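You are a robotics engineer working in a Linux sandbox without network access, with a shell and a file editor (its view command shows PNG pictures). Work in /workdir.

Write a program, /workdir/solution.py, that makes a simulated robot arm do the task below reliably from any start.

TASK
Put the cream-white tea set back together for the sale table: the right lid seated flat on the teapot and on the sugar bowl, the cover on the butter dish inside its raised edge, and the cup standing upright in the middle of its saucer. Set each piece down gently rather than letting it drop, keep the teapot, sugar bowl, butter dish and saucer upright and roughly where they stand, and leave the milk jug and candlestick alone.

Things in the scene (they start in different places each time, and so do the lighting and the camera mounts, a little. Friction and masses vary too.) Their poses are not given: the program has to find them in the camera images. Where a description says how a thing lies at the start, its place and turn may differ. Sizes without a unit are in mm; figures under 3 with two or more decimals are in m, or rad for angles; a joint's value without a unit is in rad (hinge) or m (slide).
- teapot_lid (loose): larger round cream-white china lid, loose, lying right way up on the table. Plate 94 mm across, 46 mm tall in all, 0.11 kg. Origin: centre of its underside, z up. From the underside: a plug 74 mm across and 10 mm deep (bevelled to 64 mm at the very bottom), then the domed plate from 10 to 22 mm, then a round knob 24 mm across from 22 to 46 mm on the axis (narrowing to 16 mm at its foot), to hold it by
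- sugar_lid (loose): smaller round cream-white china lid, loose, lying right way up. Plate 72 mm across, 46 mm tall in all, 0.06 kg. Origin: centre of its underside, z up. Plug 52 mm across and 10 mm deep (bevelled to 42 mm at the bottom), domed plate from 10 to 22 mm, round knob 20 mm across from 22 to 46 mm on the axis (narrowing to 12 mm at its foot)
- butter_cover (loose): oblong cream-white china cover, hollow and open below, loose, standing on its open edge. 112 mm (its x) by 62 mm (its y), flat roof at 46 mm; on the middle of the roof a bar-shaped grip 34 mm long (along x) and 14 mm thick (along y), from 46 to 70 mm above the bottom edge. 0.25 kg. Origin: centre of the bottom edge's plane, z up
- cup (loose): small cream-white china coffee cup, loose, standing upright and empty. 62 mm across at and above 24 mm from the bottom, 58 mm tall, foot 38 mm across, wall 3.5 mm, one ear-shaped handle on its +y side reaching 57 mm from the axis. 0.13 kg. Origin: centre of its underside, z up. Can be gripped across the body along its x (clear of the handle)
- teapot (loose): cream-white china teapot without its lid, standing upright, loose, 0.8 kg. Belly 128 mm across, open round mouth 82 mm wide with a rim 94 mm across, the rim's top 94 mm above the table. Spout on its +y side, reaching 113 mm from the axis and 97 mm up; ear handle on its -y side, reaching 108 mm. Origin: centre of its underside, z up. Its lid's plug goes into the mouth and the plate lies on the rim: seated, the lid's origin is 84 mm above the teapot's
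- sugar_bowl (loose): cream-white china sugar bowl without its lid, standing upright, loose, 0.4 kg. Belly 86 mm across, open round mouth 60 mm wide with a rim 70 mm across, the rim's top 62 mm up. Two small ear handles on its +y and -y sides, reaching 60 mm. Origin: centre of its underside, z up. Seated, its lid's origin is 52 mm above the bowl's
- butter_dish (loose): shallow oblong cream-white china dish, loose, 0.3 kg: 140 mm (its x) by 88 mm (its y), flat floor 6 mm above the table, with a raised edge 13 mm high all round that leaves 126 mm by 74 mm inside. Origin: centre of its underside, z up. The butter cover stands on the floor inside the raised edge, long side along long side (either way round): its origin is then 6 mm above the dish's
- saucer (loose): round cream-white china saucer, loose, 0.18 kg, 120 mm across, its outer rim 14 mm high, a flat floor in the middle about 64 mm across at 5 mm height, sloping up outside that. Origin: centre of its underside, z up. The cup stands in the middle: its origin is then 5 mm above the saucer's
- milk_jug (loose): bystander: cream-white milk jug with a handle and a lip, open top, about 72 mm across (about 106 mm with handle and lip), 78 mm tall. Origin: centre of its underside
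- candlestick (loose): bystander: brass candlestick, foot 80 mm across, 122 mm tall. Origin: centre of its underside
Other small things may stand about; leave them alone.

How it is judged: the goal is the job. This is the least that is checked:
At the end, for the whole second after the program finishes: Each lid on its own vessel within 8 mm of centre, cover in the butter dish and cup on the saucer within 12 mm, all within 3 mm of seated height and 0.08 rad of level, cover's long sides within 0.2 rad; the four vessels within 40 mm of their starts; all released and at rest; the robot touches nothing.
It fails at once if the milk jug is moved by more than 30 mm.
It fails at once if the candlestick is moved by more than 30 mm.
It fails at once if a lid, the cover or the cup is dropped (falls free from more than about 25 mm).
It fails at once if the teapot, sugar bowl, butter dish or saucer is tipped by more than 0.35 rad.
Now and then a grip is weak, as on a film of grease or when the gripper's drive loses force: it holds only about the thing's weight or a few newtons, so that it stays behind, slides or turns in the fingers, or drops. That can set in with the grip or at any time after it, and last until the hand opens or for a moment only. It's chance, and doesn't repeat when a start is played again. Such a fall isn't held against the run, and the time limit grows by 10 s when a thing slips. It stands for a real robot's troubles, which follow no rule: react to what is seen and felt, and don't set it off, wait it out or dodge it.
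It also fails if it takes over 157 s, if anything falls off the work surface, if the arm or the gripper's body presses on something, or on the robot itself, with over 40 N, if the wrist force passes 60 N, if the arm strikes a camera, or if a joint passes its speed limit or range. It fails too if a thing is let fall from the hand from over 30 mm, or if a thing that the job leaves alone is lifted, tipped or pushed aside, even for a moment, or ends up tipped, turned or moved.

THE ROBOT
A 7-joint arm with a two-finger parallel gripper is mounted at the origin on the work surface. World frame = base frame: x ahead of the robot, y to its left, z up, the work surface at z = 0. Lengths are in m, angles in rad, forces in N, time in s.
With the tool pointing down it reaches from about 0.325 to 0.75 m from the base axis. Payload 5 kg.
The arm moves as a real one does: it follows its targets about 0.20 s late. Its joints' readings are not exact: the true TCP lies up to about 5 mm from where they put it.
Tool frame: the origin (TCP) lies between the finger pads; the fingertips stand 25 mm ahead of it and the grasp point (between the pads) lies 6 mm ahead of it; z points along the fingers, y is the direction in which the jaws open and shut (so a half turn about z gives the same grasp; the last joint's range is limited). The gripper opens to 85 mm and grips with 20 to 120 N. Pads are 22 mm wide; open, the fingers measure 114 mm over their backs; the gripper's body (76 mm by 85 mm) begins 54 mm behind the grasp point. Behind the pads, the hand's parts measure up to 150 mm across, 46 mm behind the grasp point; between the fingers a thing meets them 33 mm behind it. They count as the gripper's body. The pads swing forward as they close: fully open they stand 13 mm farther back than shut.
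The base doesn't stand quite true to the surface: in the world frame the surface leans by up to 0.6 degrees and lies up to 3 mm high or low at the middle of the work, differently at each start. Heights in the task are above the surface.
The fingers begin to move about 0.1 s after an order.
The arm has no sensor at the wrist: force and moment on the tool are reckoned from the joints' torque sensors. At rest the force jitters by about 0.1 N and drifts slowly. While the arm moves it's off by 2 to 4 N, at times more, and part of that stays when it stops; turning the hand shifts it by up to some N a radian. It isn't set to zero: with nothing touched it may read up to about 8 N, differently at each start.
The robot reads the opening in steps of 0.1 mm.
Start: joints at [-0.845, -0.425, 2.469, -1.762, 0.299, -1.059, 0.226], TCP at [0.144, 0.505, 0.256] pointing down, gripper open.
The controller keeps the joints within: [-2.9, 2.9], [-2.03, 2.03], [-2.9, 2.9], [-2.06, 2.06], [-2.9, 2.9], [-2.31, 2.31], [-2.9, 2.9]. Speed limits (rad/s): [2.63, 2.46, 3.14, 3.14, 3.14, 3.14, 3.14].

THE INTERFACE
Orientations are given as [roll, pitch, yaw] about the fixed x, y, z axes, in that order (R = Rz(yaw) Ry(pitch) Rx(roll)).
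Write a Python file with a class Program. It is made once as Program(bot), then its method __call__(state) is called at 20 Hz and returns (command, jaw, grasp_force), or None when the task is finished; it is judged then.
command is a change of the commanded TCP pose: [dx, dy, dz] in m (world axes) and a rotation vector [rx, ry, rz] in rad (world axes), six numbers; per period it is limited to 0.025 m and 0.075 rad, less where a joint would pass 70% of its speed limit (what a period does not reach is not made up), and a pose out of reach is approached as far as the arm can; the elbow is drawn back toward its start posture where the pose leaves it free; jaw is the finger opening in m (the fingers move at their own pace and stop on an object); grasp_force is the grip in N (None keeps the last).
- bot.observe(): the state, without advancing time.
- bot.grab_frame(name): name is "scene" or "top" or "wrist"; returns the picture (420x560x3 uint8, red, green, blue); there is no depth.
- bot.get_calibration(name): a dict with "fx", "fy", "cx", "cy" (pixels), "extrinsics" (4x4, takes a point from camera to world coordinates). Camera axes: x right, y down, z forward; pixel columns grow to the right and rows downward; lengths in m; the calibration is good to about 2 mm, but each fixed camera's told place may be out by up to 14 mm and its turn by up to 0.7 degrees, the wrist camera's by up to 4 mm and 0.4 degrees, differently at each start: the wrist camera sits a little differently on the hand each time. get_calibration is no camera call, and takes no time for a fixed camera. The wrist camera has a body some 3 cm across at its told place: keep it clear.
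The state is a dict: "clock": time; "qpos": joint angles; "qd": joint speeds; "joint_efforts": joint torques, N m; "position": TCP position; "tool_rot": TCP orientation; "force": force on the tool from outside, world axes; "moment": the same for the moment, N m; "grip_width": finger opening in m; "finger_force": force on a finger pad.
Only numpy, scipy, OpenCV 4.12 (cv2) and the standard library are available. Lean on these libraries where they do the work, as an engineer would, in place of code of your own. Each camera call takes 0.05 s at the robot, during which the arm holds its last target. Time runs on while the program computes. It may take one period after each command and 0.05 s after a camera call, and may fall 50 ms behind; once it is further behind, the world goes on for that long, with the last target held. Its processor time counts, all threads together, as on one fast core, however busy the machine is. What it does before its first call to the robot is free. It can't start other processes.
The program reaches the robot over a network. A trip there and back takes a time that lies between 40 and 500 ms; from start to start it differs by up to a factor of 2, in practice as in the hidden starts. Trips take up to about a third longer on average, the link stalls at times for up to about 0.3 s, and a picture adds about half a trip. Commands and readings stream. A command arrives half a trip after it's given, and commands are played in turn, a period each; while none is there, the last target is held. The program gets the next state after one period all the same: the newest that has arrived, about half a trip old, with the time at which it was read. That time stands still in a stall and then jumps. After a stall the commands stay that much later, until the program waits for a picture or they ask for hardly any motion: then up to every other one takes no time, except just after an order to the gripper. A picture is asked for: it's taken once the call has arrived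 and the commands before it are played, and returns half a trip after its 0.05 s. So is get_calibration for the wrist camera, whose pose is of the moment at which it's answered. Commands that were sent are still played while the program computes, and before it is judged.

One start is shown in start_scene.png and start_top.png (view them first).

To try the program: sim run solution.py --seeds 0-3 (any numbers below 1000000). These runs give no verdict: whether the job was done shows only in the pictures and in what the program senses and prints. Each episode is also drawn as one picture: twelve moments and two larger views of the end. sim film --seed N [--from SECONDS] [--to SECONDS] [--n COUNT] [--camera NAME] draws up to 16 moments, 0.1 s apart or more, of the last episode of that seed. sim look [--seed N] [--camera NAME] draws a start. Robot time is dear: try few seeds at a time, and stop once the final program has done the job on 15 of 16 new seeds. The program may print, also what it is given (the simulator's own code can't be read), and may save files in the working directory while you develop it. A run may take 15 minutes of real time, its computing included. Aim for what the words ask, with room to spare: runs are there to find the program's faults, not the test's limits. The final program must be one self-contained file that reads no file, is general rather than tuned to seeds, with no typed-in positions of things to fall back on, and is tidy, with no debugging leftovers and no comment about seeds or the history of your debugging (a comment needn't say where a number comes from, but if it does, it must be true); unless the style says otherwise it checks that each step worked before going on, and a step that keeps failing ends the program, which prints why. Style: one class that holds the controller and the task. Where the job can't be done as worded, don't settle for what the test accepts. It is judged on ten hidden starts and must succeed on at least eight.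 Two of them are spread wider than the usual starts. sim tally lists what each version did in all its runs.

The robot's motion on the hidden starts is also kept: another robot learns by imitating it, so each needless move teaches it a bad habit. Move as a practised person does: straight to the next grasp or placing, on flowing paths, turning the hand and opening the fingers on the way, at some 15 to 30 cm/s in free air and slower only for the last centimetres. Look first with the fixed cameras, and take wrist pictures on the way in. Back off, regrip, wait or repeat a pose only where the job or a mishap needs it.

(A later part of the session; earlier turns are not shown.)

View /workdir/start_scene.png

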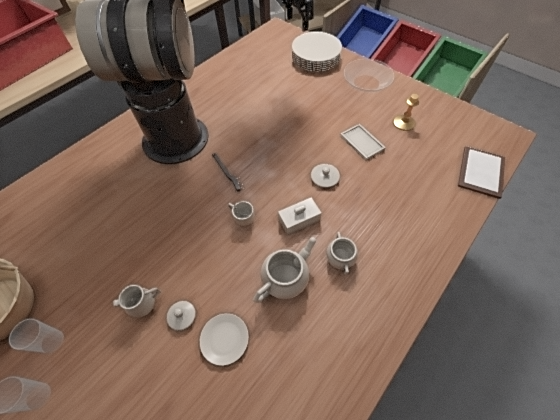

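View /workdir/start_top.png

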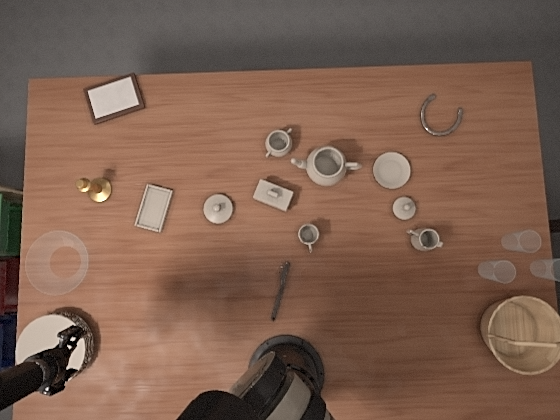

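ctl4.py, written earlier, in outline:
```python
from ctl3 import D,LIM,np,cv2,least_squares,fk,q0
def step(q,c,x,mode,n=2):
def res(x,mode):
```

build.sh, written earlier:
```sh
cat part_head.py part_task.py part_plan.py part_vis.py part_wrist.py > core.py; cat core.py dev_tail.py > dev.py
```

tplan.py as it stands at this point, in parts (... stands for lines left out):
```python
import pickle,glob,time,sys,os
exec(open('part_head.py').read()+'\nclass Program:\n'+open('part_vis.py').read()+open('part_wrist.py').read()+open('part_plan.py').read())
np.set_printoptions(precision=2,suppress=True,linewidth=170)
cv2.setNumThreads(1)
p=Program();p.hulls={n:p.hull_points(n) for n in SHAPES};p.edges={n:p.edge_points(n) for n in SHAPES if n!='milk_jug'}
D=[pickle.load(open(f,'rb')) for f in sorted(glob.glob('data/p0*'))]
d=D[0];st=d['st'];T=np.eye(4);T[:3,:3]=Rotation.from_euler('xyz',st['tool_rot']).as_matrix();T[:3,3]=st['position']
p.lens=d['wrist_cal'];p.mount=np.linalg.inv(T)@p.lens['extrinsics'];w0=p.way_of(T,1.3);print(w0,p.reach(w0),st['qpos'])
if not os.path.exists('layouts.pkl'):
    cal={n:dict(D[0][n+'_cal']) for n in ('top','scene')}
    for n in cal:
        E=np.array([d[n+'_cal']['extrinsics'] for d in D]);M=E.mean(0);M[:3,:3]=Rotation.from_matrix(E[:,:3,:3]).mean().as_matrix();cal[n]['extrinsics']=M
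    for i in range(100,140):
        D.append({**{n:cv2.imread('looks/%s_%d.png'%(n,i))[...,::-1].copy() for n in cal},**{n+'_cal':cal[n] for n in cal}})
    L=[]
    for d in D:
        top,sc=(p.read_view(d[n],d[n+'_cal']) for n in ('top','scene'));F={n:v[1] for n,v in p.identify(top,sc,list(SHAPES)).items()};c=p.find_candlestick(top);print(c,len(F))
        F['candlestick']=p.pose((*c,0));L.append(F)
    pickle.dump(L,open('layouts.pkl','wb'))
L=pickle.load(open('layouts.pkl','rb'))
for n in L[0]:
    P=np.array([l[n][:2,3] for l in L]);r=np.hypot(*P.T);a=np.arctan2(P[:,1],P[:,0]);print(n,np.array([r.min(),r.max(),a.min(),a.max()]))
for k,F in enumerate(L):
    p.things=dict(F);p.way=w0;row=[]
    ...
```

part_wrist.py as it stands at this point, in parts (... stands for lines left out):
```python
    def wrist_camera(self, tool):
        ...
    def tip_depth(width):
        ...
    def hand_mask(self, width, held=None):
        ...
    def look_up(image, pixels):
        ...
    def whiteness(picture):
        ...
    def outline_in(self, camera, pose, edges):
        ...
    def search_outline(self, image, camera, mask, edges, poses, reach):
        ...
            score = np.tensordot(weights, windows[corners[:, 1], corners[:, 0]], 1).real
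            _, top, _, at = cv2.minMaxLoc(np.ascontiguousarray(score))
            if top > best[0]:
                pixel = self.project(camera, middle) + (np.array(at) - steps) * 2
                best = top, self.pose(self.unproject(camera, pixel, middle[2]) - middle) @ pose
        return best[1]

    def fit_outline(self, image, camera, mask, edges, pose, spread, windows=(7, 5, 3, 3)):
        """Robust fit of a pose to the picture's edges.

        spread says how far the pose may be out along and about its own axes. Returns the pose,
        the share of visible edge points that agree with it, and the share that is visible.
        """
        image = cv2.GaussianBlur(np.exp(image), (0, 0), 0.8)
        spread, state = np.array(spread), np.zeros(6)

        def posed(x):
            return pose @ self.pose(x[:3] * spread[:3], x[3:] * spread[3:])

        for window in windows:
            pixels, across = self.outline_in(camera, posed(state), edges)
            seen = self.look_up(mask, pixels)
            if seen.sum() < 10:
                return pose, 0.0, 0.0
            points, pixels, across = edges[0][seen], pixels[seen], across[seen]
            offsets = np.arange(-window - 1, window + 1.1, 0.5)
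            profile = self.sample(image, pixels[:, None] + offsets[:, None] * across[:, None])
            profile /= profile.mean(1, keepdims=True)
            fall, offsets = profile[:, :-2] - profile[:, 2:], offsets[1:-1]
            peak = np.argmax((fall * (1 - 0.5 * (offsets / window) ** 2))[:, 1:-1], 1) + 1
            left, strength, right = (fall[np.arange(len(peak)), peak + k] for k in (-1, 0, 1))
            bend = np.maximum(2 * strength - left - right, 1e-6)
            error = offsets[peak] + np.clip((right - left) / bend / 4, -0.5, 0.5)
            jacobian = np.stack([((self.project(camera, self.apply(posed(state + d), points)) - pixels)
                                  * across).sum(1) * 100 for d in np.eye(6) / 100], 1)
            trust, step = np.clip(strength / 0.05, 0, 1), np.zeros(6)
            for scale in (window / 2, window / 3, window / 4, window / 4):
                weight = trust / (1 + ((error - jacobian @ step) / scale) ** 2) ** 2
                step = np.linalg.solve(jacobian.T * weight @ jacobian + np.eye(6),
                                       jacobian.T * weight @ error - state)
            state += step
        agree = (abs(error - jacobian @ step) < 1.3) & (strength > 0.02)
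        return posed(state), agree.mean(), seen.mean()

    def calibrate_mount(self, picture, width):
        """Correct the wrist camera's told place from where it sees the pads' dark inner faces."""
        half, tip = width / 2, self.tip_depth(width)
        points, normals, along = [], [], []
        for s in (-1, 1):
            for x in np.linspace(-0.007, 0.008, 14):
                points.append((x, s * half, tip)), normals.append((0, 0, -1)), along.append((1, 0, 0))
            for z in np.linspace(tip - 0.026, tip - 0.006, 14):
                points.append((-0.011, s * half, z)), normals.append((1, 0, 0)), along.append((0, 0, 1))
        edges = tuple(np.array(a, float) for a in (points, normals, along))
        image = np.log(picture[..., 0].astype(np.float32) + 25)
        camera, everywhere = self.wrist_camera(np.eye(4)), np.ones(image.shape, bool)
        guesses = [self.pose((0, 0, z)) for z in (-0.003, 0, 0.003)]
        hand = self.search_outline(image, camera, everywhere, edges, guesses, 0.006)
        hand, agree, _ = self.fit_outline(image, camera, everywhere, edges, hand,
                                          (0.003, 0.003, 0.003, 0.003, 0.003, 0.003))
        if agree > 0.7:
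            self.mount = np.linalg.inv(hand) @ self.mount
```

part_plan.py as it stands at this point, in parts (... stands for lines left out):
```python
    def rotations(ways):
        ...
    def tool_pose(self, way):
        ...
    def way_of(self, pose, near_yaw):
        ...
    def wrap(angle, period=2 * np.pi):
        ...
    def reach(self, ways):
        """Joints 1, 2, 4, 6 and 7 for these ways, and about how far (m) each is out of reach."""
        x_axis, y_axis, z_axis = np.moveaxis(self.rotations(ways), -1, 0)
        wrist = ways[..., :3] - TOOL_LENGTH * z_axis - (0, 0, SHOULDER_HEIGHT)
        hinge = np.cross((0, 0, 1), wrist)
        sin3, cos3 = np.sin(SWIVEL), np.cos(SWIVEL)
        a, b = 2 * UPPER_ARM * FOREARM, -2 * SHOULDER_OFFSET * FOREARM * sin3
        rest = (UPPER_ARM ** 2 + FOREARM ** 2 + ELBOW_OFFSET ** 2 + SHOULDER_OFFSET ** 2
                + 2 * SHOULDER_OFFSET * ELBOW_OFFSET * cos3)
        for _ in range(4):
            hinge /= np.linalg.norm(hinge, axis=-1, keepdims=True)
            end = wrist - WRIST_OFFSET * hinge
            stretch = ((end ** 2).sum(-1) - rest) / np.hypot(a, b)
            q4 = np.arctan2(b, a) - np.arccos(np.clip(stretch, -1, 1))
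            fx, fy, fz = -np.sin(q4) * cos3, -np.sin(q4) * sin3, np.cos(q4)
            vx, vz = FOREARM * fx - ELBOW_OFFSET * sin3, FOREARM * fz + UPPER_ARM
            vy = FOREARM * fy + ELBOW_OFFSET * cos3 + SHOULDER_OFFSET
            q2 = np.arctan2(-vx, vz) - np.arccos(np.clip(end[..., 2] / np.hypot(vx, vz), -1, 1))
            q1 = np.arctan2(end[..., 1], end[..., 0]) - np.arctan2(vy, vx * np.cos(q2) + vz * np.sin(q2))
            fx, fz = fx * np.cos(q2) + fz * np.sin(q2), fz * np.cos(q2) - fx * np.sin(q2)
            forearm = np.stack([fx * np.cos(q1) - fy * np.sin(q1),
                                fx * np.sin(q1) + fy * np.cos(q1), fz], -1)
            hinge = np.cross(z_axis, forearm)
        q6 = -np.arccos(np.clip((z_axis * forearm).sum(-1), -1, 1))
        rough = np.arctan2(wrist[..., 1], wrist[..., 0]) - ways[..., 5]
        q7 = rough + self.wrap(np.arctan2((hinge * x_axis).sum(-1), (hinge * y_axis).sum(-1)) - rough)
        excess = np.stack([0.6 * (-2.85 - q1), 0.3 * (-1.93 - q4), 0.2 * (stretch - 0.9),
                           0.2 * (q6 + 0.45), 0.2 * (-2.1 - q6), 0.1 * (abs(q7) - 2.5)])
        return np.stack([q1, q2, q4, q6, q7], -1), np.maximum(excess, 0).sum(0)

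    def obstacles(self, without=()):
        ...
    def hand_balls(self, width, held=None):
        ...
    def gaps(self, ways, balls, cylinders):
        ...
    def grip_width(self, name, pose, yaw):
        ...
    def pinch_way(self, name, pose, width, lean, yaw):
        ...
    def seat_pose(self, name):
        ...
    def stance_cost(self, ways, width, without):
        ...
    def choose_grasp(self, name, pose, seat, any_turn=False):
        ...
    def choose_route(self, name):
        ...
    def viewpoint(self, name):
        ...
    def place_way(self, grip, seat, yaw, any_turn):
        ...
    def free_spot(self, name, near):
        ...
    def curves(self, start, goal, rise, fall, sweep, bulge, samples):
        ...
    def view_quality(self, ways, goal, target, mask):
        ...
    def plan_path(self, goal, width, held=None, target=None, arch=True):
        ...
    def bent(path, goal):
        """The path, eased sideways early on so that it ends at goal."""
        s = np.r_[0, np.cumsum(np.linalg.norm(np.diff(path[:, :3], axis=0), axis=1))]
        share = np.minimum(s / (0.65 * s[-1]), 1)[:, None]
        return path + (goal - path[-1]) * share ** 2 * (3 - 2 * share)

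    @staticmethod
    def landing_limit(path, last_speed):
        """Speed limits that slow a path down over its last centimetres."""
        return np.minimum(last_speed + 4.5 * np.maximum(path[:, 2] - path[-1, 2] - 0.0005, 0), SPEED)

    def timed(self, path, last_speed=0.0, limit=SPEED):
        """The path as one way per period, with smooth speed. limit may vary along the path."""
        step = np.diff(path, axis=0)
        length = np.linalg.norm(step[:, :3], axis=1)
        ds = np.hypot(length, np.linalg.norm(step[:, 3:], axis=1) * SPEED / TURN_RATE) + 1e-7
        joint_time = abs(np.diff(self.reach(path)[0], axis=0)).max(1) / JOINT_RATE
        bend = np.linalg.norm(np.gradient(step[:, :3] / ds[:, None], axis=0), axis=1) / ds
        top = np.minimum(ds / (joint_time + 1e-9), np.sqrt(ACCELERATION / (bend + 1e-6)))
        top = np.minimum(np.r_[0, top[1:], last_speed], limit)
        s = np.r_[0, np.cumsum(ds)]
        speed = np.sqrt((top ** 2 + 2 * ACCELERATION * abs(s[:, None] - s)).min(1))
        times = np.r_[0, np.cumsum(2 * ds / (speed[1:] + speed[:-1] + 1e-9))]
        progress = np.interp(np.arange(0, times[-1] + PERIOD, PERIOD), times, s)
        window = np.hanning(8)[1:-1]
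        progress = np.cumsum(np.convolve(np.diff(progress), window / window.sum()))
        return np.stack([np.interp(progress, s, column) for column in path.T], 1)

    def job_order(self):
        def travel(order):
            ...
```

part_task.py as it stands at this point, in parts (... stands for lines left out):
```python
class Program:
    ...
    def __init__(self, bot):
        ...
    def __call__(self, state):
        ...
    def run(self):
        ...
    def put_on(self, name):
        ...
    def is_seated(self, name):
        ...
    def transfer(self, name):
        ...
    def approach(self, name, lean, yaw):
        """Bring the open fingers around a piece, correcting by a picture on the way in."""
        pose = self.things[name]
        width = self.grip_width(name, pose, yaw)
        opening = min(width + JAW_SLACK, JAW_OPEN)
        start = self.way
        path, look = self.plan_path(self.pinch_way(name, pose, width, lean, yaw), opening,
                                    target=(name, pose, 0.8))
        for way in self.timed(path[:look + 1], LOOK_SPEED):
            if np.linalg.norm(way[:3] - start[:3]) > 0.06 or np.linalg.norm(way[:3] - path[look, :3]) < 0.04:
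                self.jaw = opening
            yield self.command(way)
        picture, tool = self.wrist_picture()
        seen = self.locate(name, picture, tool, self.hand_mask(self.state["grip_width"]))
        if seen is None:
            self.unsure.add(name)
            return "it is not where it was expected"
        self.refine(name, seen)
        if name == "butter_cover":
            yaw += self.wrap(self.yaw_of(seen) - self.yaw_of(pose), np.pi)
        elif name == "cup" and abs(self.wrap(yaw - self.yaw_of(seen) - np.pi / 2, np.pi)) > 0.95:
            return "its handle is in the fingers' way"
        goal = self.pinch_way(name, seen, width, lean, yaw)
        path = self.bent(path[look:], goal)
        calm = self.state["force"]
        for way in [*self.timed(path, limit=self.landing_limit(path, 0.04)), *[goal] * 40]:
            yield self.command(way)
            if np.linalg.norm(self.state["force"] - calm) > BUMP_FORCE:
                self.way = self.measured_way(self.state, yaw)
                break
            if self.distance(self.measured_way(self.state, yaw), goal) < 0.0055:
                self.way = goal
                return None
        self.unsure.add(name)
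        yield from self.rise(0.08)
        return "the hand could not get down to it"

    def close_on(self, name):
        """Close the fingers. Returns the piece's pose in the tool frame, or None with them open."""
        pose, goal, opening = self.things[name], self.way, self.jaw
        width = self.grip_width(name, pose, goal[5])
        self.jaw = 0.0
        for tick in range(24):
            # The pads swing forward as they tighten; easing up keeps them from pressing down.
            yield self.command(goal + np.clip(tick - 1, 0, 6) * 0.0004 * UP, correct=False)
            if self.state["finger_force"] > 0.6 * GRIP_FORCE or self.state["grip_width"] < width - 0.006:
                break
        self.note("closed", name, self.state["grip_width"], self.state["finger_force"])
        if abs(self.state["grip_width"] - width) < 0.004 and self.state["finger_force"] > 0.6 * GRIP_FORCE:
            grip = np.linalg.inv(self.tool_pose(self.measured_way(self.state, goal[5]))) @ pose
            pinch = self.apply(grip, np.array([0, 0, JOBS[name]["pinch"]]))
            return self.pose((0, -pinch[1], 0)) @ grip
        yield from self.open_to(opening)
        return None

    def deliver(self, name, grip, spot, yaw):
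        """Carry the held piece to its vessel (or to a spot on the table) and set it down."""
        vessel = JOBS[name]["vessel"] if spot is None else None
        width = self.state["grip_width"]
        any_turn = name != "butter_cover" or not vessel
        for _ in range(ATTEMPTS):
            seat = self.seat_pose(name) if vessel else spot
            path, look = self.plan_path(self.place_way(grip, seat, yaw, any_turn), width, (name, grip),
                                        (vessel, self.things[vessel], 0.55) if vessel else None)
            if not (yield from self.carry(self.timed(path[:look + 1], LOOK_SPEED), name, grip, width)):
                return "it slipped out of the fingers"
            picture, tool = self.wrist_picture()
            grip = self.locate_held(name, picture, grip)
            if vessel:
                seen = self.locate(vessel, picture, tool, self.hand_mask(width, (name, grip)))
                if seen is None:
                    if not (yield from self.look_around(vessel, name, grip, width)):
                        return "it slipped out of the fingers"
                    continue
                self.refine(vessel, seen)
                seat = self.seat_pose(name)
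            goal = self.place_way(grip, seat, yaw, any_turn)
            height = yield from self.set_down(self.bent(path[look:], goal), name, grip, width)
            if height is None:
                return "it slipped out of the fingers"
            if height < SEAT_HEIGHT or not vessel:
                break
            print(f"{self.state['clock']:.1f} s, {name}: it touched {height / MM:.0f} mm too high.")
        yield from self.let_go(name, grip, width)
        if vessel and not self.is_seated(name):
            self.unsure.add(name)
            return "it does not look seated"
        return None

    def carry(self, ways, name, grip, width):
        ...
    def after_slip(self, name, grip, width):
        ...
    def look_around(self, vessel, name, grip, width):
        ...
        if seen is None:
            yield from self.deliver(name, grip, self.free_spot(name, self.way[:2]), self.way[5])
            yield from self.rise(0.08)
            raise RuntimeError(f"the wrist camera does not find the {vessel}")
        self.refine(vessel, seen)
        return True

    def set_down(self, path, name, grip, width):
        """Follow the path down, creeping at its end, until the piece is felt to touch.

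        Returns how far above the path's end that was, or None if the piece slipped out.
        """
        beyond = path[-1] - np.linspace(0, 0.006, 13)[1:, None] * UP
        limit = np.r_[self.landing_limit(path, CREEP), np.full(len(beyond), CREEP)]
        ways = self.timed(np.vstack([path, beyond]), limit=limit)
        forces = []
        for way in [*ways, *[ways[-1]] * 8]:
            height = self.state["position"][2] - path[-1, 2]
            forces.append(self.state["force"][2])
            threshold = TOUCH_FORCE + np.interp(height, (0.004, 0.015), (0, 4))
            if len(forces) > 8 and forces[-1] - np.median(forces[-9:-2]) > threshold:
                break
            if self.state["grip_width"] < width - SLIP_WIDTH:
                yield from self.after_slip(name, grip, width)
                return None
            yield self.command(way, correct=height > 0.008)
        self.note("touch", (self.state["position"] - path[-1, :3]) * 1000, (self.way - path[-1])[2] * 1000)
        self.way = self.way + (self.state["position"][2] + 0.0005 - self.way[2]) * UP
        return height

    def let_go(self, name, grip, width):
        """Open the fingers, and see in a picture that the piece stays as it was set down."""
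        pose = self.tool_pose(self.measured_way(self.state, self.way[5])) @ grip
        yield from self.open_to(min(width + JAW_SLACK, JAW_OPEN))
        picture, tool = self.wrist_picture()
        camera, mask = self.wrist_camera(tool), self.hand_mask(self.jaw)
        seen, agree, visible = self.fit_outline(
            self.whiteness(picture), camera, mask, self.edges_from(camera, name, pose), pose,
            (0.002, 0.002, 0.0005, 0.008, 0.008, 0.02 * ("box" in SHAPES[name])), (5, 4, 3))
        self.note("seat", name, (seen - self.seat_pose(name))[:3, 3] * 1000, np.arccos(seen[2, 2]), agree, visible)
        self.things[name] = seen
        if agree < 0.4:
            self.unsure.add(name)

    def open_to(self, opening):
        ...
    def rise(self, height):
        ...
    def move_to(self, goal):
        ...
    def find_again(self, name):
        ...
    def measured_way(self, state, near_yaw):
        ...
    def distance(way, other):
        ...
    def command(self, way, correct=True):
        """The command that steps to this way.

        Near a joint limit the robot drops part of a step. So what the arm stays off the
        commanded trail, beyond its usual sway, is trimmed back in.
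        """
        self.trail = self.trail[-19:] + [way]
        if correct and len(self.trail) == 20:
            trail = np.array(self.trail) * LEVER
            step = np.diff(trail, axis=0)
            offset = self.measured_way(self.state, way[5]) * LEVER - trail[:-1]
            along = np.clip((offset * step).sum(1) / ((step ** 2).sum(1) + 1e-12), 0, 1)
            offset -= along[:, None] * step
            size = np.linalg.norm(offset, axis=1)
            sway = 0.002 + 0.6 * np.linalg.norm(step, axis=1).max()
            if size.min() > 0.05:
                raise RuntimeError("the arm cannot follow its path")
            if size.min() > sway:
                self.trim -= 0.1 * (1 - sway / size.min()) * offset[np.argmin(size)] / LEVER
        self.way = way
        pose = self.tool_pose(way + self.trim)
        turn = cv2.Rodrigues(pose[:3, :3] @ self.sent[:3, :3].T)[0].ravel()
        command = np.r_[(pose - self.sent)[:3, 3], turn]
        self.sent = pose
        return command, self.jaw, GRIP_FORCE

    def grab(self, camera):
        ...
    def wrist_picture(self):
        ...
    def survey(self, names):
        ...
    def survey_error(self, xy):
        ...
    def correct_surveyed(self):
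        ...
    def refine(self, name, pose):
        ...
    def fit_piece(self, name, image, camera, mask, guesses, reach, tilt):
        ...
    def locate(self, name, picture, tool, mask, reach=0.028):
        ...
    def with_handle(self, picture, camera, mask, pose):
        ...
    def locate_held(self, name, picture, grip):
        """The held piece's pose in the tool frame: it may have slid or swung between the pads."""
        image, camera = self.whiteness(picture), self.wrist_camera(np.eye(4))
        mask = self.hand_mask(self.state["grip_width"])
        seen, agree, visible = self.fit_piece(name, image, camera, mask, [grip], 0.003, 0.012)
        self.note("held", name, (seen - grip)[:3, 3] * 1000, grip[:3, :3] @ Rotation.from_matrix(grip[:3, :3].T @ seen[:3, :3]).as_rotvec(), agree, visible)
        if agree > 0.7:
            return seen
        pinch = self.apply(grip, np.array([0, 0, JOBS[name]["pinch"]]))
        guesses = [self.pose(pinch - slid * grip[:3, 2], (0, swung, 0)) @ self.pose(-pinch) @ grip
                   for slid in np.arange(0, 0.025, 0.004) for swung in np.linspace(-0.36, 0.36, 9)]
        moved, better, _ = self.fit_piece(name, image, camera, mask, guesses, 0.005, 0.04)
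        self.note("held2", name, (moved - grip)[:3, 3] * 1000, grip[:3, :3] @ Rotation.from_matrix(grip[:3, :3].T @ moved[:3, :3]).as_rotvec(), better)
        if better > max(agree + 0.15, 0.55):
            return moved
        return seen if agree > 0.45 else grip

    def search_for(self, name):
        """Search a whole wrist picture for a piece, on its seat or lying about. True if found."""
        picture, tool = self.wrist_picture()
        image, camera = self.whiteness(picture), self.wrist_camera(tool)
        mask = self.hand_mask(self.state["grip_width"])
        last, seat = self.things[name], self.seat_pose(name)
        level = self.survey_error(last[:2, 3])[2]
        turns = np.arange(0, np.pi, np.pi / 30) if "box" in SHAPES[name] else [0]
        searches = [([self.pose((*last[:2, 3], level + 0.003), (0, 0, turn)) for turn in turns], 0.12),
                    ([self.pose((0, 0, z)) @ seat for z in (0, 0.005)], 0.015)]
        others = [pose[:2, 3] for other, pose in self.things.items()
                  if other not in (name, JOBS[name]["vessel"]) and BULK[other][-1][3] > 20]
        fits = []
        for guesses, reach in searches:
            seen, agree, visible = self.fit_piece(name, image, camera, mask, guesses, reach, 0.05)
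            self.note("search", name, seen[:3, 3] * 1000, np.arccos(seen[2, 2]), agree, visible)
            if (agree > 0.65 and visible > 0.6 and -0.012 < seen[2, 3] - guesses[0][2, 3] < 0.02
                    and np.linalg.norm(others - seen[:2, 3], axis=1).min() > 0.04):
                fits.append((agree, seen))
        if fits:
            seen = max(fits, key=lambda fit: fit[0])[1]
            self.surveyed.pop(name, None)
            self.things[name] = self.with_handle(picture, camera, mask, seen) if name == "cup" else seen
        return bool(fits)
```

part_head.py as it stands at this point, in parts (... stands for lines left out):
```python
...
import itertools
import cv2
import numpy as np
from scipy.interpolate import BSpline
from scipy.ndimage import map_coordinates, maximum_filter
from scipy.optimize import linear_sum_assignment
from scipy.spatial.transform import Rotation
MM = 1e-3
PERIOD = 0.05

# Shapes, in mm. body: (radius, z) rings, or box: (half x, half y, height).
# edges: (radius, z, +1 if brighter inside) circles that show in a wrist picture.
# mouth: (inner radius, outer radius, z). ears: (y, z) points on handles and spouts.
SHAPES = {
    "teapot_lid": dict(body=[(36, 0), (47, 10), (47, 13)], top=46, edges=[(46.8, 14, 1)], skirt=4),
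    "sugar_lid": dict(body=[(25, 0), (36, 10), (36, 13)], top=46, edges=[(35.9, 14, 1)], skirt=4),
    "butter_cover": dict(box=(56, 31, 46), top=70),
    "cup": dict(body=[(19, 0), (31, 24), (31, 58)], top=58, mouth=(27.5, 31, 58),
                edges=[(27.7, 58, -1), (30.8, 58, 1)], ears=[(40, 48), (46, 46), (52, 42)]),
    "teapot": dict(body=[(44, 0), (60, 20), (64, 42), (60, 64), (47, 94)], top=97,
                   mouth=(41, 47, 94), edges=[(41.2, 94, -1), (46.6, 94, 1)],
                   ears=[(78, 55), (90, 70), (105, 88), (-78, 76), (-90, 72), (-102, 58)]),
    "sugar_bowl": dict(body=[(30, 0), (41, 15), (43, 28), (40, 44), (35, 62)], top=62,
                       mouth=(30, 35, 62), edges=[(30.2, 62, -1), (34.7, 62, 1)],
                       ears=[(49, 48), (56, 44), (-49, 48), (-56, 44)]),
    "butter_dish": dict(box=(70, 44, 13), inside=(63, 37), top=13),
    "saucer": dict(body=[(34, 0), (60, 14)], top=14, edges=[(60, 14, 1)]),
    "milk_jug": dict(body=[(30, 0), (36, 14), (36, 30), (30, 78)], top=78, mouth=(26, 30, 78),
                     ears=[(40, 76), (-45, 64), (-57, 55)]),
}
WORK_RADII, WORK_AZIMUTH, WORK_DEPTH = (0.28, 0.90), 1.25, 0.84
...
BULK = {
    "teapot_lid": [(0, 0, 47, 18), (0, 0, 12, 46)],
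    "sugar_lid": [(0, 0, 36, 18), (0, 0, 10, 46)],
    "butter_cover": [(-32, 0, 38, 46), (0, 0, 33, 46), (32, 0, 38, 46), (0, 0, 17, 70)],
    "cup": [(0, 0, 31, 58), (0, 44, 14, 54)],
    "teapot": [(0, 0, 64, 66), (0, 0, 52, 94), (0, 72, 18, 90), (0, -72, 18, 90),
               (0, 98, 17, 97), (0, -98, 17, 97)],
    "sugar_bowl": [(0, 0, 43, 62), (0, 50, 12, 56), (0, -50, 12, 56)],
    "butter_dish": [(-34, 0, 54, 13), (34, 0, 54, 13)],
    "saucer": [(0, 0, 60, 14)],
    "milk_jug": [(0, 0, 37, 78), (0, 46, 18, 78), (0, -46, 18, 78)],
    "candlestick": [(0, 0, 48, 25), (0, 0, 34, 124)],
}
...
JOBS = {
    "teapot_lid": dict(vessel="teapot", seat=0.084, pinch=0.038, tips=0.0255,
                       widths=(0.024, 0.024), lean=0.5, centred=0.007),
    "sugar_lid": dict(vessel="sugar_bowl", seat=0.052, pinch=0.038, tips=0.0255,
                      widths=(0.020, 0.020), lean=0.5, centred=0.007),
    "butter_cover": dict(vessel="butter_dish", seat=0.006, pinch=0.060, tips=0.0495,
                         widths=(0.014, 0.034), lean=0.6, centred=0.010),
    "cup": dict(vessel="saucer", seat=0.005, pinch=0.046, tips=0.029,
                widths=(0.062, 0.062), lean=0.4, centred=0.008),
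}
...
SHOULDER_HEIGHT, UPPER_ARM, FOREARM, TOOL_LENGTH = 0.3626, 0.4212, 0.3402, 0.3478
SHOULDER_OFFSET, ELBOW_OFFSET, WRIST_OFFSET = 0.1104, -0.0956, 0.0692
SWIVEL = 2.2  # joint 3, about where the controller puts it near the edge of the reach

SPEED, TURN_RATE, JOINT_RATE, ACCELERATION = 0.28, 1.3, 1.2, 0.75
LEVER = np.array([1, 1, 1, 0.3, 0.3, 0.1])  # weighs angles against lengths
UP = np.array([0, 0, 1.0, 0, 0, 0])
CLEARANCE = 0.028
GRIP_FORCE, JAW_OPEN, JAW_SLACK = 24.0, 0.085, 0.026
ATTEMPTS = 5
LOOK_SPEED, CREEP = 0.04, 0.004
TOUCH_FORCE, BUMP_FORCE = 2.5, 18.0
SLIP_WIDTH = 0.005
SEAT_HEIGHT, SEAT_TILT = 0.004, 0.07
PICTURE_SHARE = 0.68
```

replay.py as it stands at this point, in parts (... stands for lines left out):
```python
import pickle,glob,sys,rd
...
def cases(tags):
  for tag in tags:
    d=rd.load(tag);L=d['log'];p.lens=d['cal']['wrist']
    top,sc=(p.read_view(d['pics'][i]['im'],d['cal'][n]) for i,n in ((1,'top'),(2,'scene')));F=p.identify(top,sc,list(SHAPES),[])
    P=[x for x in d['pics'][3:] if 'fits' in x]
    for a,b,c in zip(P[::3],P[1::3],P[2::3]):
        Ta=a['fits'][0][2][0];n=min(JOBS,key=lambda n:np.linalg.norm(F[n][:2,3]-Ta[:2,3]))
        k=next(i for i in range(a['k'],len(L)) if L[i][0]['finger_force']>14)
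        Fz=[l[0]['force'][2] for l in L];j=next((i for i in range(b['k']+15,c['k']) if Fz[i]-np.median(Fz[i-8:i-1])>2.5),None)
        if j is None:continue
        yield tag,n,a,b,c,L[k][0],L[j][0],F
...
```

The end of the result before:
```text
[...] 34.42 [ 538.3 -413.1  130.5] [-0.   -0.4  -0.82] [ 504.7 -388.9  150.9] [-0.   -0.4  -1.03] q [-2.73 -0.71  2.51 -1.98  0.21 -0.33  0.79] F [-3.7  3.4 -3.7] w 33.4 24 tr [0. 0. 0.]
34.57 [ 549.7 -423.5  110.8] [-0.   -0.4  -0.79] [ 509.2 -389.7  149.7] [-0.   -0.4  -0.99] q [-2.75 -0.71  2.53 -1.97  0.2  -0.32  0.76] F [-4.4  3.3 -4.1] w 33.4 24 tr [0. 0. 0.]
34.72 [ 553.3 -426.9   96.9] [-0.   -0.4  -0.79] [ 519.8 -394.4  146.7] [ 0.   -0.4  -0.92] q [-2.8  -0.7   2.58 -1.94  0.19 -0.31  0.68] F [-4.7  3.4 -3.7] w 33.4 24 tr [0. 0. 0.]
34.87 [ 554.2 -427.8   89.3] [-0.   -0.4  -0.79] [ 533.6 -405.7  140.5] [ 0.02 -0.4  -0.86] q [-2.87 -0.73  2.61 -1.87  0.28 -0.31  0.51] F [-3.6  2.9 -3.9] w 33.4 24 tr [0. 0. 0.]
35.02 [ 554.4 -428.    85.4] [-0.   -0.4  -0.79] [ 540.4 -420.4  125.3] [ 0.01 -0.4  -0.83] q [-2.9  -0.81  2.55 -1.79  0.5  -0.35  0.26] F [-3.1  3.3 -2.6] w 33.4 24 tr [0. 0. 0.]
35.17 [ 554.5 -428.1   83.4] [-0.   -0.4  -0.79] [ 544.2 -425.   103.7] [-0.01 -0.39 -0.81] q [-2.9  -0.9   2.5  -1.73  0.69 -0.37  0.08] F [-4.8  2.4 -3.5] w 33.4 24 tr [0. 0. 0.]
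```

```bash
cd /workdir; python3 - <<'E'
def rep(f,*pairs):
    s=open(f).read()
    for a,b in pairs:
        assert a in s,(f,a)
        s=s.replace(a,b)
    open(f,'w').write(s)
rep('part_wrist.py',
("pose, spread, windows=(7, 5, 3, 3)):","pose, spread, windows=(7, 5, 3, 3), reverse=0.0):"),
("""        spread says how far the pose may be out along and about its own axes. Returns the pose,
        the share of visible edge points that agree with it, and the share that is visible.
""","""        spread says how far the pose may be out along and about its own axes. reverse is the
        weight of edges that run dark to bright, as they can against other china. Returns the
        pose, the share of visible edge points that agree with it, and the share that is visible.
"""),
("            peak = np.argmax","            fall = np.maximum(fall, -reverse * fall)\n            peak = np.argmax"),
("trust, step = np.clip(strength / 0.05, 0, 1), np.zeros(6)","trust, step = 0.2 * np.clip(strength / 0.05, 0, 1), np.zeros(6)"))
rep('part_plan.py',
("0.2 * (q6 + 0.45)","0.2 * (q6 + 0.55)"),
('''        step = np.diff(path, axis=0)
        length = np.linalg.norm(step[:, :3], axis=1)
        ds = np.hypot(length, np.linalg.norm(step[:, 3:], axis=1) * SPEED / TURN_RATE) + 1e-7
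        joint_time = abs(np.diff(self.reach(path)[0], axis=0)).max(1) / JOINT_RATE
        bend = np.linalg.norm(np.gradient(step[:, :3] / ds[:, None], axis=0), axis=1) / ds
        top = np.minimum(ds / (joint_time + 1e-9), np.sqrt(ACCELERATION / (bend + 1e-6)))
''','''        wrist = path[:, :3] - TOOL_LENGTH * self.rotations(path)[..., 2]
        steps = np.diff([path[:, :3], wrist], axis=1)
        ds = np.hypot(np.linalg.norm(steps, axis=2).max(0), np.diff(path[:, 5]) * SPEED / TURN_RATE) + 1e-7
        bend = np.linalg.norm(np.gradient(steps / ds[:, None], axis=1), axis=2).max(0) / ds
        joints = self.reach(path)[0]
        # As joint 1 nears its limit, the controller has to swing the elbow out in its place.
        elbow = 14 * np.maximum(-2.55 - joints[:, :1], 0) ** 2
        joint_time = abs(np.diff(np.c_[joints, elbow], axis=0)).max(1) / JOINT_RATE
        top = np.minimum(ds / (joint_time + 1e-9), np.sqrt(ACCELERATION / (bend + 1e-6)))
'''),
('''    def landing_limit(path, last_speed):
        """Speed limits that slow a path down over its last centimetres."""
        return np.minimum(last_speed + 4.5 * np.maximum(path[:, 2] - path[-1, 2] - 0.0005, 0), SPEED)
''','''    def landing_limit(path, level, last_speed):
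        """Speed limits that slow a descent to last_speed by the time it reaches this level."""
        return np.minimum(last_speed + 6 * np.maximum(path[:, 2] - level, 0), SPEED)
'''))
rep('part_task.py',
("self.landing_limit(path, 0.04)","self.landing_limit(path, goal[2] + 0.002, 0.03)"),
("            grip = self.locate_held(name, picture, grip)\n","            expected, grip = grip, self.locate_held(name, picture, grip)\n"),
("            height = yield from self.set_down(self.bent(path[look:], goal), name, grip, width)\n",
"""            doubt = SEAT_HEIGHT + max(expected[2, 3] - grip[2, 3], 0)
            height = yield from self.set_down(self.bent(path[look:], goal), doubt, name, grip, width)
"""),
("if height < SEAT_HEIGHT or not vessel:","if height < doubt or not vessel:"),
("def set_down(self, path, name, grip, width):","def set_down(self, path, doubt, name, grip, width):"),
('''        """Follow the path down, creeping at its end, until the piece is felt to touch.
''','''        """Follow the path down, creeping from doubt above its end, until the piece touches.
'''),
('''        limit = np.r_[self.landing_limit(path, CREEP), np.full(len(beyond), CREEP)]
        ways = self.timed(np.vstack([path, beyond]), limit=limit)
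''','''        whole = np.vstack([path, beyond])
        ways = self.timed(whole, limit=self.landing_limit(whole, path[-1, 2] + doubt, CREEP))
'''),
("correct=height > 0.008","correct=height > 0.002"),
("(0.004, 0.015), (0, 4)","(0.006, 0.02), (0, 5)"),
("self.state[\"position\"][2] + 0.0005","self.state[\"position\"][2] + 0.001"),
("sway = 0.002 + 0.6 * np.linalg.norm(step, axis=1).max()","sway = 0.001 + 0.7 * np.linalg.norm(step[-15:], axis=1).max()"),
("(5, 4, 3))","(4, 3, 3), 0.6)"),
('''        seen, agree, visible = self.fit_piece(name, image, camera, mask, [grip], 0.003, 0.012)
''','''        pinch = self.apply(grip, np.array([0, 0, JOBS[name]["pinch"]]))
        seen, agree, visible = self.fit_held(name, image, camera, mask, grip)
'''),
('''        if agree > 0.7:
            return seen
        pinch = self.apply(grip, np.array([0, 0, JOBS[name]["pinch"]]))
''','''        if agree > 0.8:
            return seen
'''),
('''        moved, better, _ = self.fit_piece(name, image, camera, mask, guesses, 0.005, 0.04)
''','''        rough = self.search_outline(image, camera, mask, self.edges[name], guesses, 0.005)
        rough[1, 3] = grip[1, 3]
        moved, better, _ = self.fit_held(name, image, camera, mask, rough)
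'''),
("if better > max(agree + 0.15, 0.55):","if better > max(agree + 0.1, 0.6):"),
('''    def search_for(''','''    def fit_held(self, name, image, camera, mask, grip):
        """Fit a held piece, which the pads keep centred and square."""
        pivot = self.pose(self.apply(grip, np.array([0, 0, JOBS[name]["pinch"]])))
        inner = np.linalg.inv(pivot) @ grip
        points, normals = self.edges_from(camera, name, grip)
        along = np.cross((0, 0, 1), normals)
        edges = self.apply(inner, points), normals @ inner[:3, :3].T, along @ inner[:3, :3].T
        spread = (0.003, 0.0005, 0.003, 0.008, 0.03, 0.008 * ("box" in SHAPES[name]))
        pivot, agree, visible = self.fit_outline(image, camera, mask, edges, pivot, spread, (7, 5, 3, 3), 0.5)
        return pivot @ inner, agree, visible

    def search_for('''))
rep('part_head.py',("(35.9, 14, 1)","(36.1, 14, 1)"),("0.04, 0.004","0.04, 0.005"),("SEAT_HEIGHT, SEAT_TILT = 0.004","SEAT_HEIGHT, SEAT_TILT = 0.0045"))
s=open('replay.py').read()
s=s.replace("Ta=a['fits'][0][2][0]","Ta=a['fits'][0][2][0]").replace("range(b['k']+15,c['k']) if","range(c['k']-14,c['k']) if")
open('replay.py','w').write(s)
E
cat > tplan.py <<'E'
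import pickle,glob,time,sys,os,rd
from multiprocessing import Pool
import ctl4,flip
exec(open('core.py').read())
np.set_printoptions(precision=2,suppress=True,linewidth=170)
Program.note=lambda *a:0
p=Program(None)
d=rd.load('25741');p.lens=d['cal']['wrist'];p.mount=d['pics'][4]['mount'];w0=p.measured_way(d['log'][0][0],0)
L=pickle.load(open('layouts.pkl','rb'))
wide=float(sys.argv[1]) if len(sys.argv)>1 else 0
def one(k):
    F={n:T.copy() for n,T in L[k].items()};F['candlestick']=p.pose((0.42,0.5,0));out=[]
    for T in F.values():
        r,a=np.hypot(*T[:2,3]),np.arctan2(T[1,3],T[0,3]);r=.575+(r-.575)*(1+wide);a*=1+wide/2;T[:2,3]=r*np.cos(a),r*np.sin(a)
    p.things=dict(F);p.way=w0;q=ctl4.q0.copy();tot=0;mq=[]
    def go(*ws):
        nonlocal q,tot
        ways=np.vstack(ws);tot+=len(ways)/20;prev=p.tool_pose(p.way);P0=ctl4.fk(q)[0]-p.way[:3]
        for w in ways:
            T=p.tool_pose(w);q=ctl4.step(q,np.r_[(T-prev)[:3,3],cv2.Rodrigues(T[:3,:3]@prev[:3,:3].T)[0].ravel()],flip.X[1],1,3);prev=T;mq.append(q)
        loss=np.linalg.norm(ctl4.fk(q)[0]-w[:3]-P0)*1e3;p.way=w
        for _ in range(12):
            P,Rm,_=ctl4.fk(q);q=ctl4.step(q,np.r_[T[:3,3]-P,cv2.Rodrigues(T[:3,:3]@Rm.T)[0].ravel()],flip.X[1],1,3)
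        return loss,np.linalg.norm(ctl4.fk(q)[0]-w[:3])*1e3
    for n in p.job_order():
      for leg in range(3):
        spot,lean,y1,y2=p.choose_route(n);mq.clear()
        pose=p.things[n];w=p.grip_width(n,pose,y1);a=p.pinch_way(n,pose,w,lean,y1)
        P1,i1=p.plan_path(a,min(w+.026,.085),None,(n,pose,.8));l1=go(p.timed(P1[:i1+1],.04),p.timed(P1[i1:],limit=p.landing_limit(P1[i1:],a[2],.03)))
        grip=np.linalg.inv(p.tool_pose(a))@pose;v=JOBS[n]['vessel'];seat=p.seat_pose(n) if spot is None else spot
        b=p.place_way(grip,seat,y2,n!='butter_cover' or spot is not None)
        P2,i2=p.plan_path(b,w,(n,grip),(v,p.things[v],.55) if spot is None else None);l2=go(p.timed(P2[:i2+1],.04),p.timed(P2[i2:],limit=p.landing_limit(P2[i2:],b[2]+.004,.005)))
        m=p.hand_mask(w,(n,grip));vis=p.look_up(m,p.project(p.wrist_camera(p.tool_pose(P2[i2])),p.apply(p.things[v],p.edges[v][0]))).mean() if spot is None else 1
        g=[p.gaps(P1[25:],p.hand_balls(min(w+.026,.085)),p.obstacles((n,))).min()*1e3,p.gaps(P2,p.hand_balls(w,(n,grip)),p.obstacles((n,v))).min()*1e3]
        p.things[n]=p.tool_pose(b)@grip
        sh=np.array([p.reach(a)[1],p.reach(b)[1],p.reach(P1)[1].max(),p.reach(P2)[1].max()])*1e3
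        if spot is not None or max(l1+l2)>2 or sh.max()>8 or vis<.33 or min(g)<12:out.append(' '.join(map(str,(k,'%-12s w%.3f'%(n,w),spot is not None,np.array([lean,y1,y2]),'short',sh.round(),'gap',np.round(g),'vis %.2f'%vis,'loss',np.round(l1+l2,1),'q',abs(np.array(mq)).max(0)[[0,2,3,6]],'%.2f'%abs(np.array(mq))[:,5].min()))))
        if spot is None:break
    return out,tot
O=Pool(4).map(one,range(len(L)))
for o,t in O:
    for l in o:print(l)
print(np.mean([t for _,t in O]))
E
sh build.sh; python3 replay.py 25741 46952 19805 78154 49676 2>&1 | cut -c1-170; OMP_NUM_THREADS=1 python3 tplan.py
```

```text
25741 butter_cover z 2.2 -1.6 held [-0.06 -0.   -0.05  0.   -0.01] free [-0.07  0.13 -0.05  0.01 -0.01] 1.00 touch(pick,held,free) [0.56 0.62 0.62] lean 0.25
25741 teapot_lid   z -2.2 -3.1 held [ 0.92 -0.17 -1.    0.    0.02] free [ 0.7   0.11 -1.45  0.01  0.03] 0.93 touch(pick,held,free) [2.34 3.28 3.75] lean 0.05
25741 sugar_lid    z -1.6 3.5 held [ 0.81 -0.45 -0.42  0.   -0.01] free [ 0.79 -0.87 -0.37 -0.01 -0.01] 0.79 touch(pick,held,free) [-4.04 -3.7  -3.76] lean 0.15
25741 cup          z -0.3 1.8 held [ 1.76  0.01 -0.56  0.   -0.01] free [ 1.87 -0.1  -0.91  0.01 -0.01] 0.78 touch(pick,held,free) [-0.79 -0.21  0.13] lean -0.00
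46952 teapot_lid   z 0.0 -3.2 held [-1.51 -0.41  2.9   0.   -0.02] free [-1.18 -0.72  3.7   0.   -0.04] 0.87 touch(pick,held,free) [ 1.87 -1.07 -1.86] lean -0.00
46952 cup          z -2.3 -1.5 held [ 0.68 -0.05 -0.8  -0.   -0.01] free [ 0.64 -0.05 -0.66 -0.   -0.01] 0.82 touch(pick,held,free) [-1.18 -0.41 -0.55] lean 0.05
46952 butter_cover z -4.0 -5.9 held [ 2.35 -0.22 -0.44  0.    0.  ] free [ 2.4  -0.36 -0.5  -0.   -0.  ] 0.98 touch(pick,held,free) [0.73 1.18 1.25] lean -0.00
46952 sugar_lid    z -0.5 -3.1 held [-1.53 -0.    4.04  0.    0.  ] free [-2.93 -1.28  5.41 -0.03  0.01] 0.87 touch(pick,held,free) [4.99 1.44 0.47] lean 0.25
19805 sugar_lid    z -1.3 -2.3 held [-1.9  -0.04 -0.19  0.    0.01] free [-2.25 -0.15 -0.39 -0.    0.02] 0.95 touch(pick,held,free) [2.02 2.41 2.65] lean 0.10
19805 butter_cover z -0.3 0.2 held [ 2.04 -0.06  0.49  0.   -0.01] free [ 2.02  0.04  0.59  0.   -0.02] 0.86 touch(pick,held,free) [2.17 0.87 0.78] lean 0.45
19805 teapot_lid   z -3.5 -4.4 held [-0.09 -0.13  0.46  0.   -0.  ] free [-0.07 -0.09  0.51  0.   -0.  ] 0.96 touch(pick,held,free) [2.06 1.6  1.55] lean -0.00
19805 cup          z -2.8 -2.9 held [ 0.74 -0.22 -0.13  0.   -0.  ] free [ 0.81 -0.45 -0.24  0.    0.  ] 0.77 touch(pick,held,free) [1.73 1.71 1.8 ] lean 0.20
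78154 sugar_lid    z -5.5 -3.4 held [-2.8  -0.14  1.41  0.    0.17] free [-2.76  0.16  1.65  0.01  0.16] 0.84 touch(pick,held,free) [4.56 3.77 3.53] lean 0.20
49676 sugar_lid    z 1.5 -0.7 held [-4.57 -0.32  4.12  0.    0.01] free [-4.66 -1.09  3.3  -0.01  0.02] 0.93 touch(pick,held,free) [ 1.75 -2.34 -1.51] lean -0.00
49676 teapot_lid   z 0.3 -1.4 held [-6.16 -0.23  2.63  0.    0.09] free [-5.88 -0.66  1.17  0.    0.09] 0.85 touch(pick,held,free) [ 0.6  -2.2  -0.72] lean -0.05
49676 cup          z 0.9 -0.9 held [-0.43 -0.05 -0.12 -0.    0.  ] free [-0.37 -0.13 -0.26 -0.    0.  ] 0.79 touch(pick,held,free) [1.06 1.18 1.32] lean -0.00
49676 butter_cover z 2.2 -1.3 held [ 0.64  0.2   0.09 -0.    0.  ] free [ 0.55  0.27  0.34 -0.    0.01] 0.98 touch(pick,held,free) [1.41 1.58 1.31] lean -0.40
butter_cover [1.22 1.06 0.99] [0.64 0.36 0.29]
teapot_lid [1.72 0.4  0.68] [0.67 2.16 2.15]
sugar_lid [1.86 0.32 0.28] [3.22 2.86 2.67]
cup [0.2  0.57 0.68] [1.22 0.9  0.93]
1 butter_cover w0.014 False [0.25 2.57 1.24] short [0. 0. 0. 0.] gap [27. 30.] vis 0.29 loss [0. 0. 0. 0.] q [2.89 2.76 1.99 1.71] 0.53
1 teapot_lid   w0.024 False [-0.   -0.16 -0.16] short [0. 0. 0. 0.] gap [11. 90.] vis 0.60 loss [0. 0. 0. 0.] q [2.68 2.76 1.95 0.37] 0.53
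3 butter_cover w0.014 False [0.   0.85 0.91] short [0. 0. 0. 0.] gap [ 9. 29.] vis 0.49 loss [0. 0. 0. 0.] q [2.89 2.74 1.81 1.11] 0.66
4 butter_cover w0.034 False [-0.4  -3.14 -0.79] short [0. 0. 0. 4.] gap [12. 42.] vis 0.55 loss [0.  0.  0.6 0. ] q [2.9  2.72 1.95 2.32] 0.33
5 sugar_lid    w0.020 False [ 0.25 -0.31 -0.31] short [0. 0. 0. 0.] gap [10. 56.] vis 0.68 loss [0. 0. 0. 0.] q [2.9  2.71 1.91 1.15] 0.90
6 teapot_lid   w0.024 False [-0.   -2.25 -1.85] short [0. 0. 0. 7.] gap [ 9. 41.] vis 0.56 loss [0. 0. 0. 0.] q [2.34 2.7  1.78 2.75] 0.64
7 butter_cover w0.014 False [ 0.15 -0.39  1.  ] short [0. 0. 0. 0.] gap [23. 57.] vis 0.30 loss [0. 0. 0. 0.] q [2.88 2.73 1.91 1.3 ] 0.82
8 sugar_lid    w0.020 False [-0.    0.49  0.49] short [0. 0. 0. 0.] gap [  9. 124.] vis 0.53 loss [0. 0. 0. 0.] q [2.76 2.8  1.86 0.74] 0.58
8 butter_cover w0.034 True [0.5  0.39 0.29] short [0. 0. 0. 0.] gap [32. 38.] vis 1.00 loss [0. 0. 0. 0.] q [2.89 2.72 1.54 0.94] 0.98
11 butter_cover w0.014 False [ 0.15  1.06 -0.85] short [23.  0. 23. 23.] gap [11. 23.] vis 0.58 loss [0.1 0.  0.  0. ] q [2.9  2.6  2.02 2.16] 0.61
12 sugar_lid    w0.020 False [ 0.2  -0.08 -0.08] short [0. 0. 0. 0.] gap [11. 30.] vis 0.70 loss [0. 0. 0. 0.] q [2.88 2.73 1.97 0.64] 0.72
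13 sugar_lid    w0.020 False [-0.    1.29  1.29] short [0. 0. 0. 0.] gap [10. 28.] vis 0.75 loss [0. 0. 0. 0.] q [2.9  2.66 1.89 2.06] 0.62
13 butter_cover w0.014 False [0.   0.57 0.12] short [0. 0. 0. 0.] gap [24. -5.] vis 0.57 loss [0. 0. 0. 0.] q [2.6  2.68 1.94 1.37] 0.63
15 butter_cover w0.014 False [0.   1.45 2.36] short [0. 0. 0. 0.] gap [11. 27.] vis 0.56 loss [0. 0. 0. 0.] q [2.87 2.83 1.77 1.73] 0.72
16 butter_cover w0.014 False [0.4  1.   0.97] short [0. 0. 0. 0.] gap [25. 45.] vis 0.29 loss [0. 0. 0. 0.] q [2.7  2.69 1.95 0.67] 0.83
18 teapot_lid   w0.024 False [-0.    0.59  0.59] short [0. 0. 0. 0.] gap [10. 28.] vis 0.62 loss [0. 0. 0. 0.] q [2.89 2.71 1.61 1.19] 0.82
19 teapot_lid   w0.024 False [0.2  1.29 1.49] short [0. 0. 0. 0.] gap [ 9. 30.] vis 0.56 loss [0. 0. 0. 0.] q [2.9  2.72 1.57 1.76] 0.76
22 butter_cover w0.014 False [ 0.25 -0.12  0.73] short [0. 0. 0. 0.] gap [ 11. 111.] vis 0.34 loss [0. 0. 0. 0.] q [2.48 2.78 1.92 0.41] 0.82
23 teapot_lid   w0.024 False [0.15 1.29 1.29] short [ 0.  0.  0. 25.] gap [32. 32.] vis 0.56 loss [0. 0. 1. 0.] q [2.89 2.76 2.06 1.9 ] 0.74
24 butter_cover w0.014 False [0.   1.39 1.69] short [0. 0. 0. 0.] gap [10. 30.] vis 0.35 loss [0. 0. 0. 0.] q [2.9  2.72 1.91 1.98] 0.63
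25 sugar_lid    w0.020 False [ 0.2  -0.31 -0.31] short [0. 0. 0. 0.] gap [10. 67.] vis 0.54 loss [0. 0. 0. 0.] q [2.41 2.83 1.96 0.94] 0.70
29 butter_cover w0.014 False [0.1  0.06 1.3 ] short [0. 0. 0. 0.] gap [ 8. 29.] vis 0.30 loss [0. 0. 0. 0.] q [2.64 2.82 1.94 0.51] 0.67
30 butter_cover w0.014 False [ 0.    0.21 -0.79] short [0. 0. 0. 8.] gap [ 9. 30.] vis 0.57 loss [0. 0. 0. 0.] q [2.89 2.77 1.99 1.38] 0.62
31 teapot_lid   w0.024 False [-0.05  1.09  1.09] short [0. 0. 0. 0.] gap [12. 85.] vis 0.57 loss [0. 0. 0. 0.] q [2.81 2.81 1.75 1.31] 0.63
32 sugar_lid    w0.020 False [-0.   -0.51 -0.51] short [0. 0. 0. 0.] gap [10. 49.] vis 0.56 loss [0. 0. 0. 0.] q [2.9  2.7  1.64 0.56] 0.74
33 butter_cover w0.014 False [ 0.   -0.27  1.36] short [0. 0. 0. 0.] gap [11. 52.] vis 0.53 loss [0. 0. 0. 0.] q [2.41 2.86 1.9  0.96] 0.63
34 teapot_lid   w0.024 False [-0.    0.89  0.89] short [0. 0. 0. 0.] gap [ 9. 32.] vis 0.53 loss [0. 0. 0. 0.] q [2.75 2.76 1.89 1.19] 0.56
34 butter_cover w0.014 False [ 0.2  -0.85 -1.63] short [0. 0. 0. 0.] gap [23. 17.] vis 0.30 loss [0. 0. 0. 0.] q [2.45 2.7  1.92 2.22] 0.77
35 sugar_lid    w0.020 False [-0.    1.49  1.49] short [0. 0. 0. 4.] gap [ 9. 32.] vis 0.46 loss [0. 0. 0. 0.] q [2.9  2.81 2.   2.17] 0.54
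36 teapot_lid   w0.024 False [-0.   -0.51 -0.51] short [0. 0. 0. 0.] gap [ 9. 54.] vis 0.58 loss [0. 0. 0. 0.] q [2.71 2.74 1.79 0.75] 0.63
37 butter_cover w0.014 False [0.   0.39 1.51] short [0. 0. 0. 0.] gap [ 9. 54.] vis 0.55 loss [0. 0. 0. 0.] q [2.73 2.84 1.87 1.42] 0.64
39 butter_cover w0.014 False [0.1  0.   0.33] short [0. 0. 0. 0.] gap [11. 33.] vis 0.30 loss [0. 0. 0. 0.] q [2.89 2.66 1.96 0.93] 0.72
40 butter_cover w0.034 False [ 0.2  -0.33 -0.57] short [0. 0. 0. 0.] gap [11. 49.] vis 0.55 loss [0. 0. 0. 0.] q [2.6  2.79 1.95 1.5 ] 0.82
41 cup          w0.062 False [0.25 1.33 1.33] short [0. 0. 0. 0.] gap [24.  5.] vis 0.71 loss [0. 0. 0. 0.] q [2.36 2.79 2.   0.97] 0.66
42 teapot_lid   w0.024 False [-0.    0.09  0.09] short [0. 0. 0. 0.] gap [10. 58.] vis 0.57 loss [0. 0. 0. 0.] q [2.39 2.75 1.8  0.49] 0.64
43 teapot_lid   w0.024 False [0.1  1.29 1.29] short [ 0.  0.  0. 14.] gap [72. 64.] vis 0.60 loss [0. 0. 0. 0.] q [2.89 2.77 2.03 1.69] 0.64
43 cup          w0.062 False [ 0.15 -1.11 -0.71] short [13.  0. 13. 13.] gap [37. 29.] vis 0.68 loss [0. 0. 0. 0.] q [2.88 2.74 1.97 1.64] 0.91
43 sugar_lid    w0.020 False [-0.   -0.71 -0.71] short [0. 0. 0. 0.] gap [10. 41.] vis 0.53 loss [0. 0. 0. 0.] q [2.73 2.75 1.53 1.1 ] 0.78
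45 butter_cover w0.014 False [ 0.   -0.12 -1.51] short [ 0.  0. 11.  0.] gap [18. 20.] vis 0.37 loss [0. 0. 0. 0.] q [2.14 2.59 1.99 1.47] 0.64
45 teapot_lid   w0.024 False [-0.    0.29  0.29] short [0. 0. 0. 0.] gap [11. 36.] vis 0.55 loss [0. 0. 0. 0.] q [2.89 2.8  1.78 0.81] 0.81
46 butter_cover w0.014 True [0.2  0.21 0.29] short [0. 0. 0. 0.] gap [10. 28.] vis 1.00 loss [0. 0. 0. 0.] q [2.41 2.83 1.93 0.76] 0.77
49 sugar_lid    w0.020 False [-0.    0.88  0.88] short [0. 0. 0. 0.] gap [12. 38.] vis 0.58 loss [0. 0. 0. 0.] q [2.9  2.7  1.91 1.56] 0.59
50 sugar_lid    w0.020 False [-0.   0.2  0.2] short [0. 0. 0. 0.] gap [ 9. 30.] vis 0.56 loss [0. 0. 0. 0.] q [2.54 2.76 1.8  0.29] 0.61
51 teapot_lid   w0.024 False [-0.    0.49  0.49] short [0. 0. 8. 0.] gap [21. 36.] vis 0.53 loss [0. 0. 0. 0.] q [2.2  2.72 2.   0.28] 0.61
51 sugar_lid    w0.020 False [-0.05  0.09  0.09] short [0. 0. 0. 0.] gap [11. 30.] vis 0.52 loss [0. 0. 0. 0.] q [2.89 2.71 1.82 0.55] 0.57
52 teapot_lid   w0.024 False [-0.   -0.83 -0.83] short [0. 0. 0. 0.] gap [11. 74.] vis 0.56 loss [0. 0. 0. 0.] q [2.64 2.69 1.96 0.88] 0.54
53 sugar_lid    w0.020 False [-0.   -0.71 -0.71] short [0. 0. 0. 0.] gap [ 9. 70.] vis 0.55 loss [0. 0. 0. 0.] q [2.56 2.75 1.98 1.02] 0.52
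54 butter_cover w0.014 False [ 0.05 -0.91  0.21] short [0. 0. 0. 0.] gap [23.  8.] vis 0.55 loss [0. 0. 0. 0.] q [2.89 2.72 1.94 0.83] 0.73
55 butter_cover w0.014 False [-0.3   1.57  0.85] short [ 0.  0.  0. 14.] gap [18. 13.] vis 0.55 loss [0. 0. 0. 0.] q [2.87 2.88 2.01 1.49] 0.40
55 teapot_lid   w0.024 False [ 0.15 -0.75 -0.35] short [0. 0. 0. 0.] gap [10. 65.] vis 0.55 loss [0. 0. 0. 0.] q [2.89 2.76 1.94 1.09] 0.75
31.26071428571428
```

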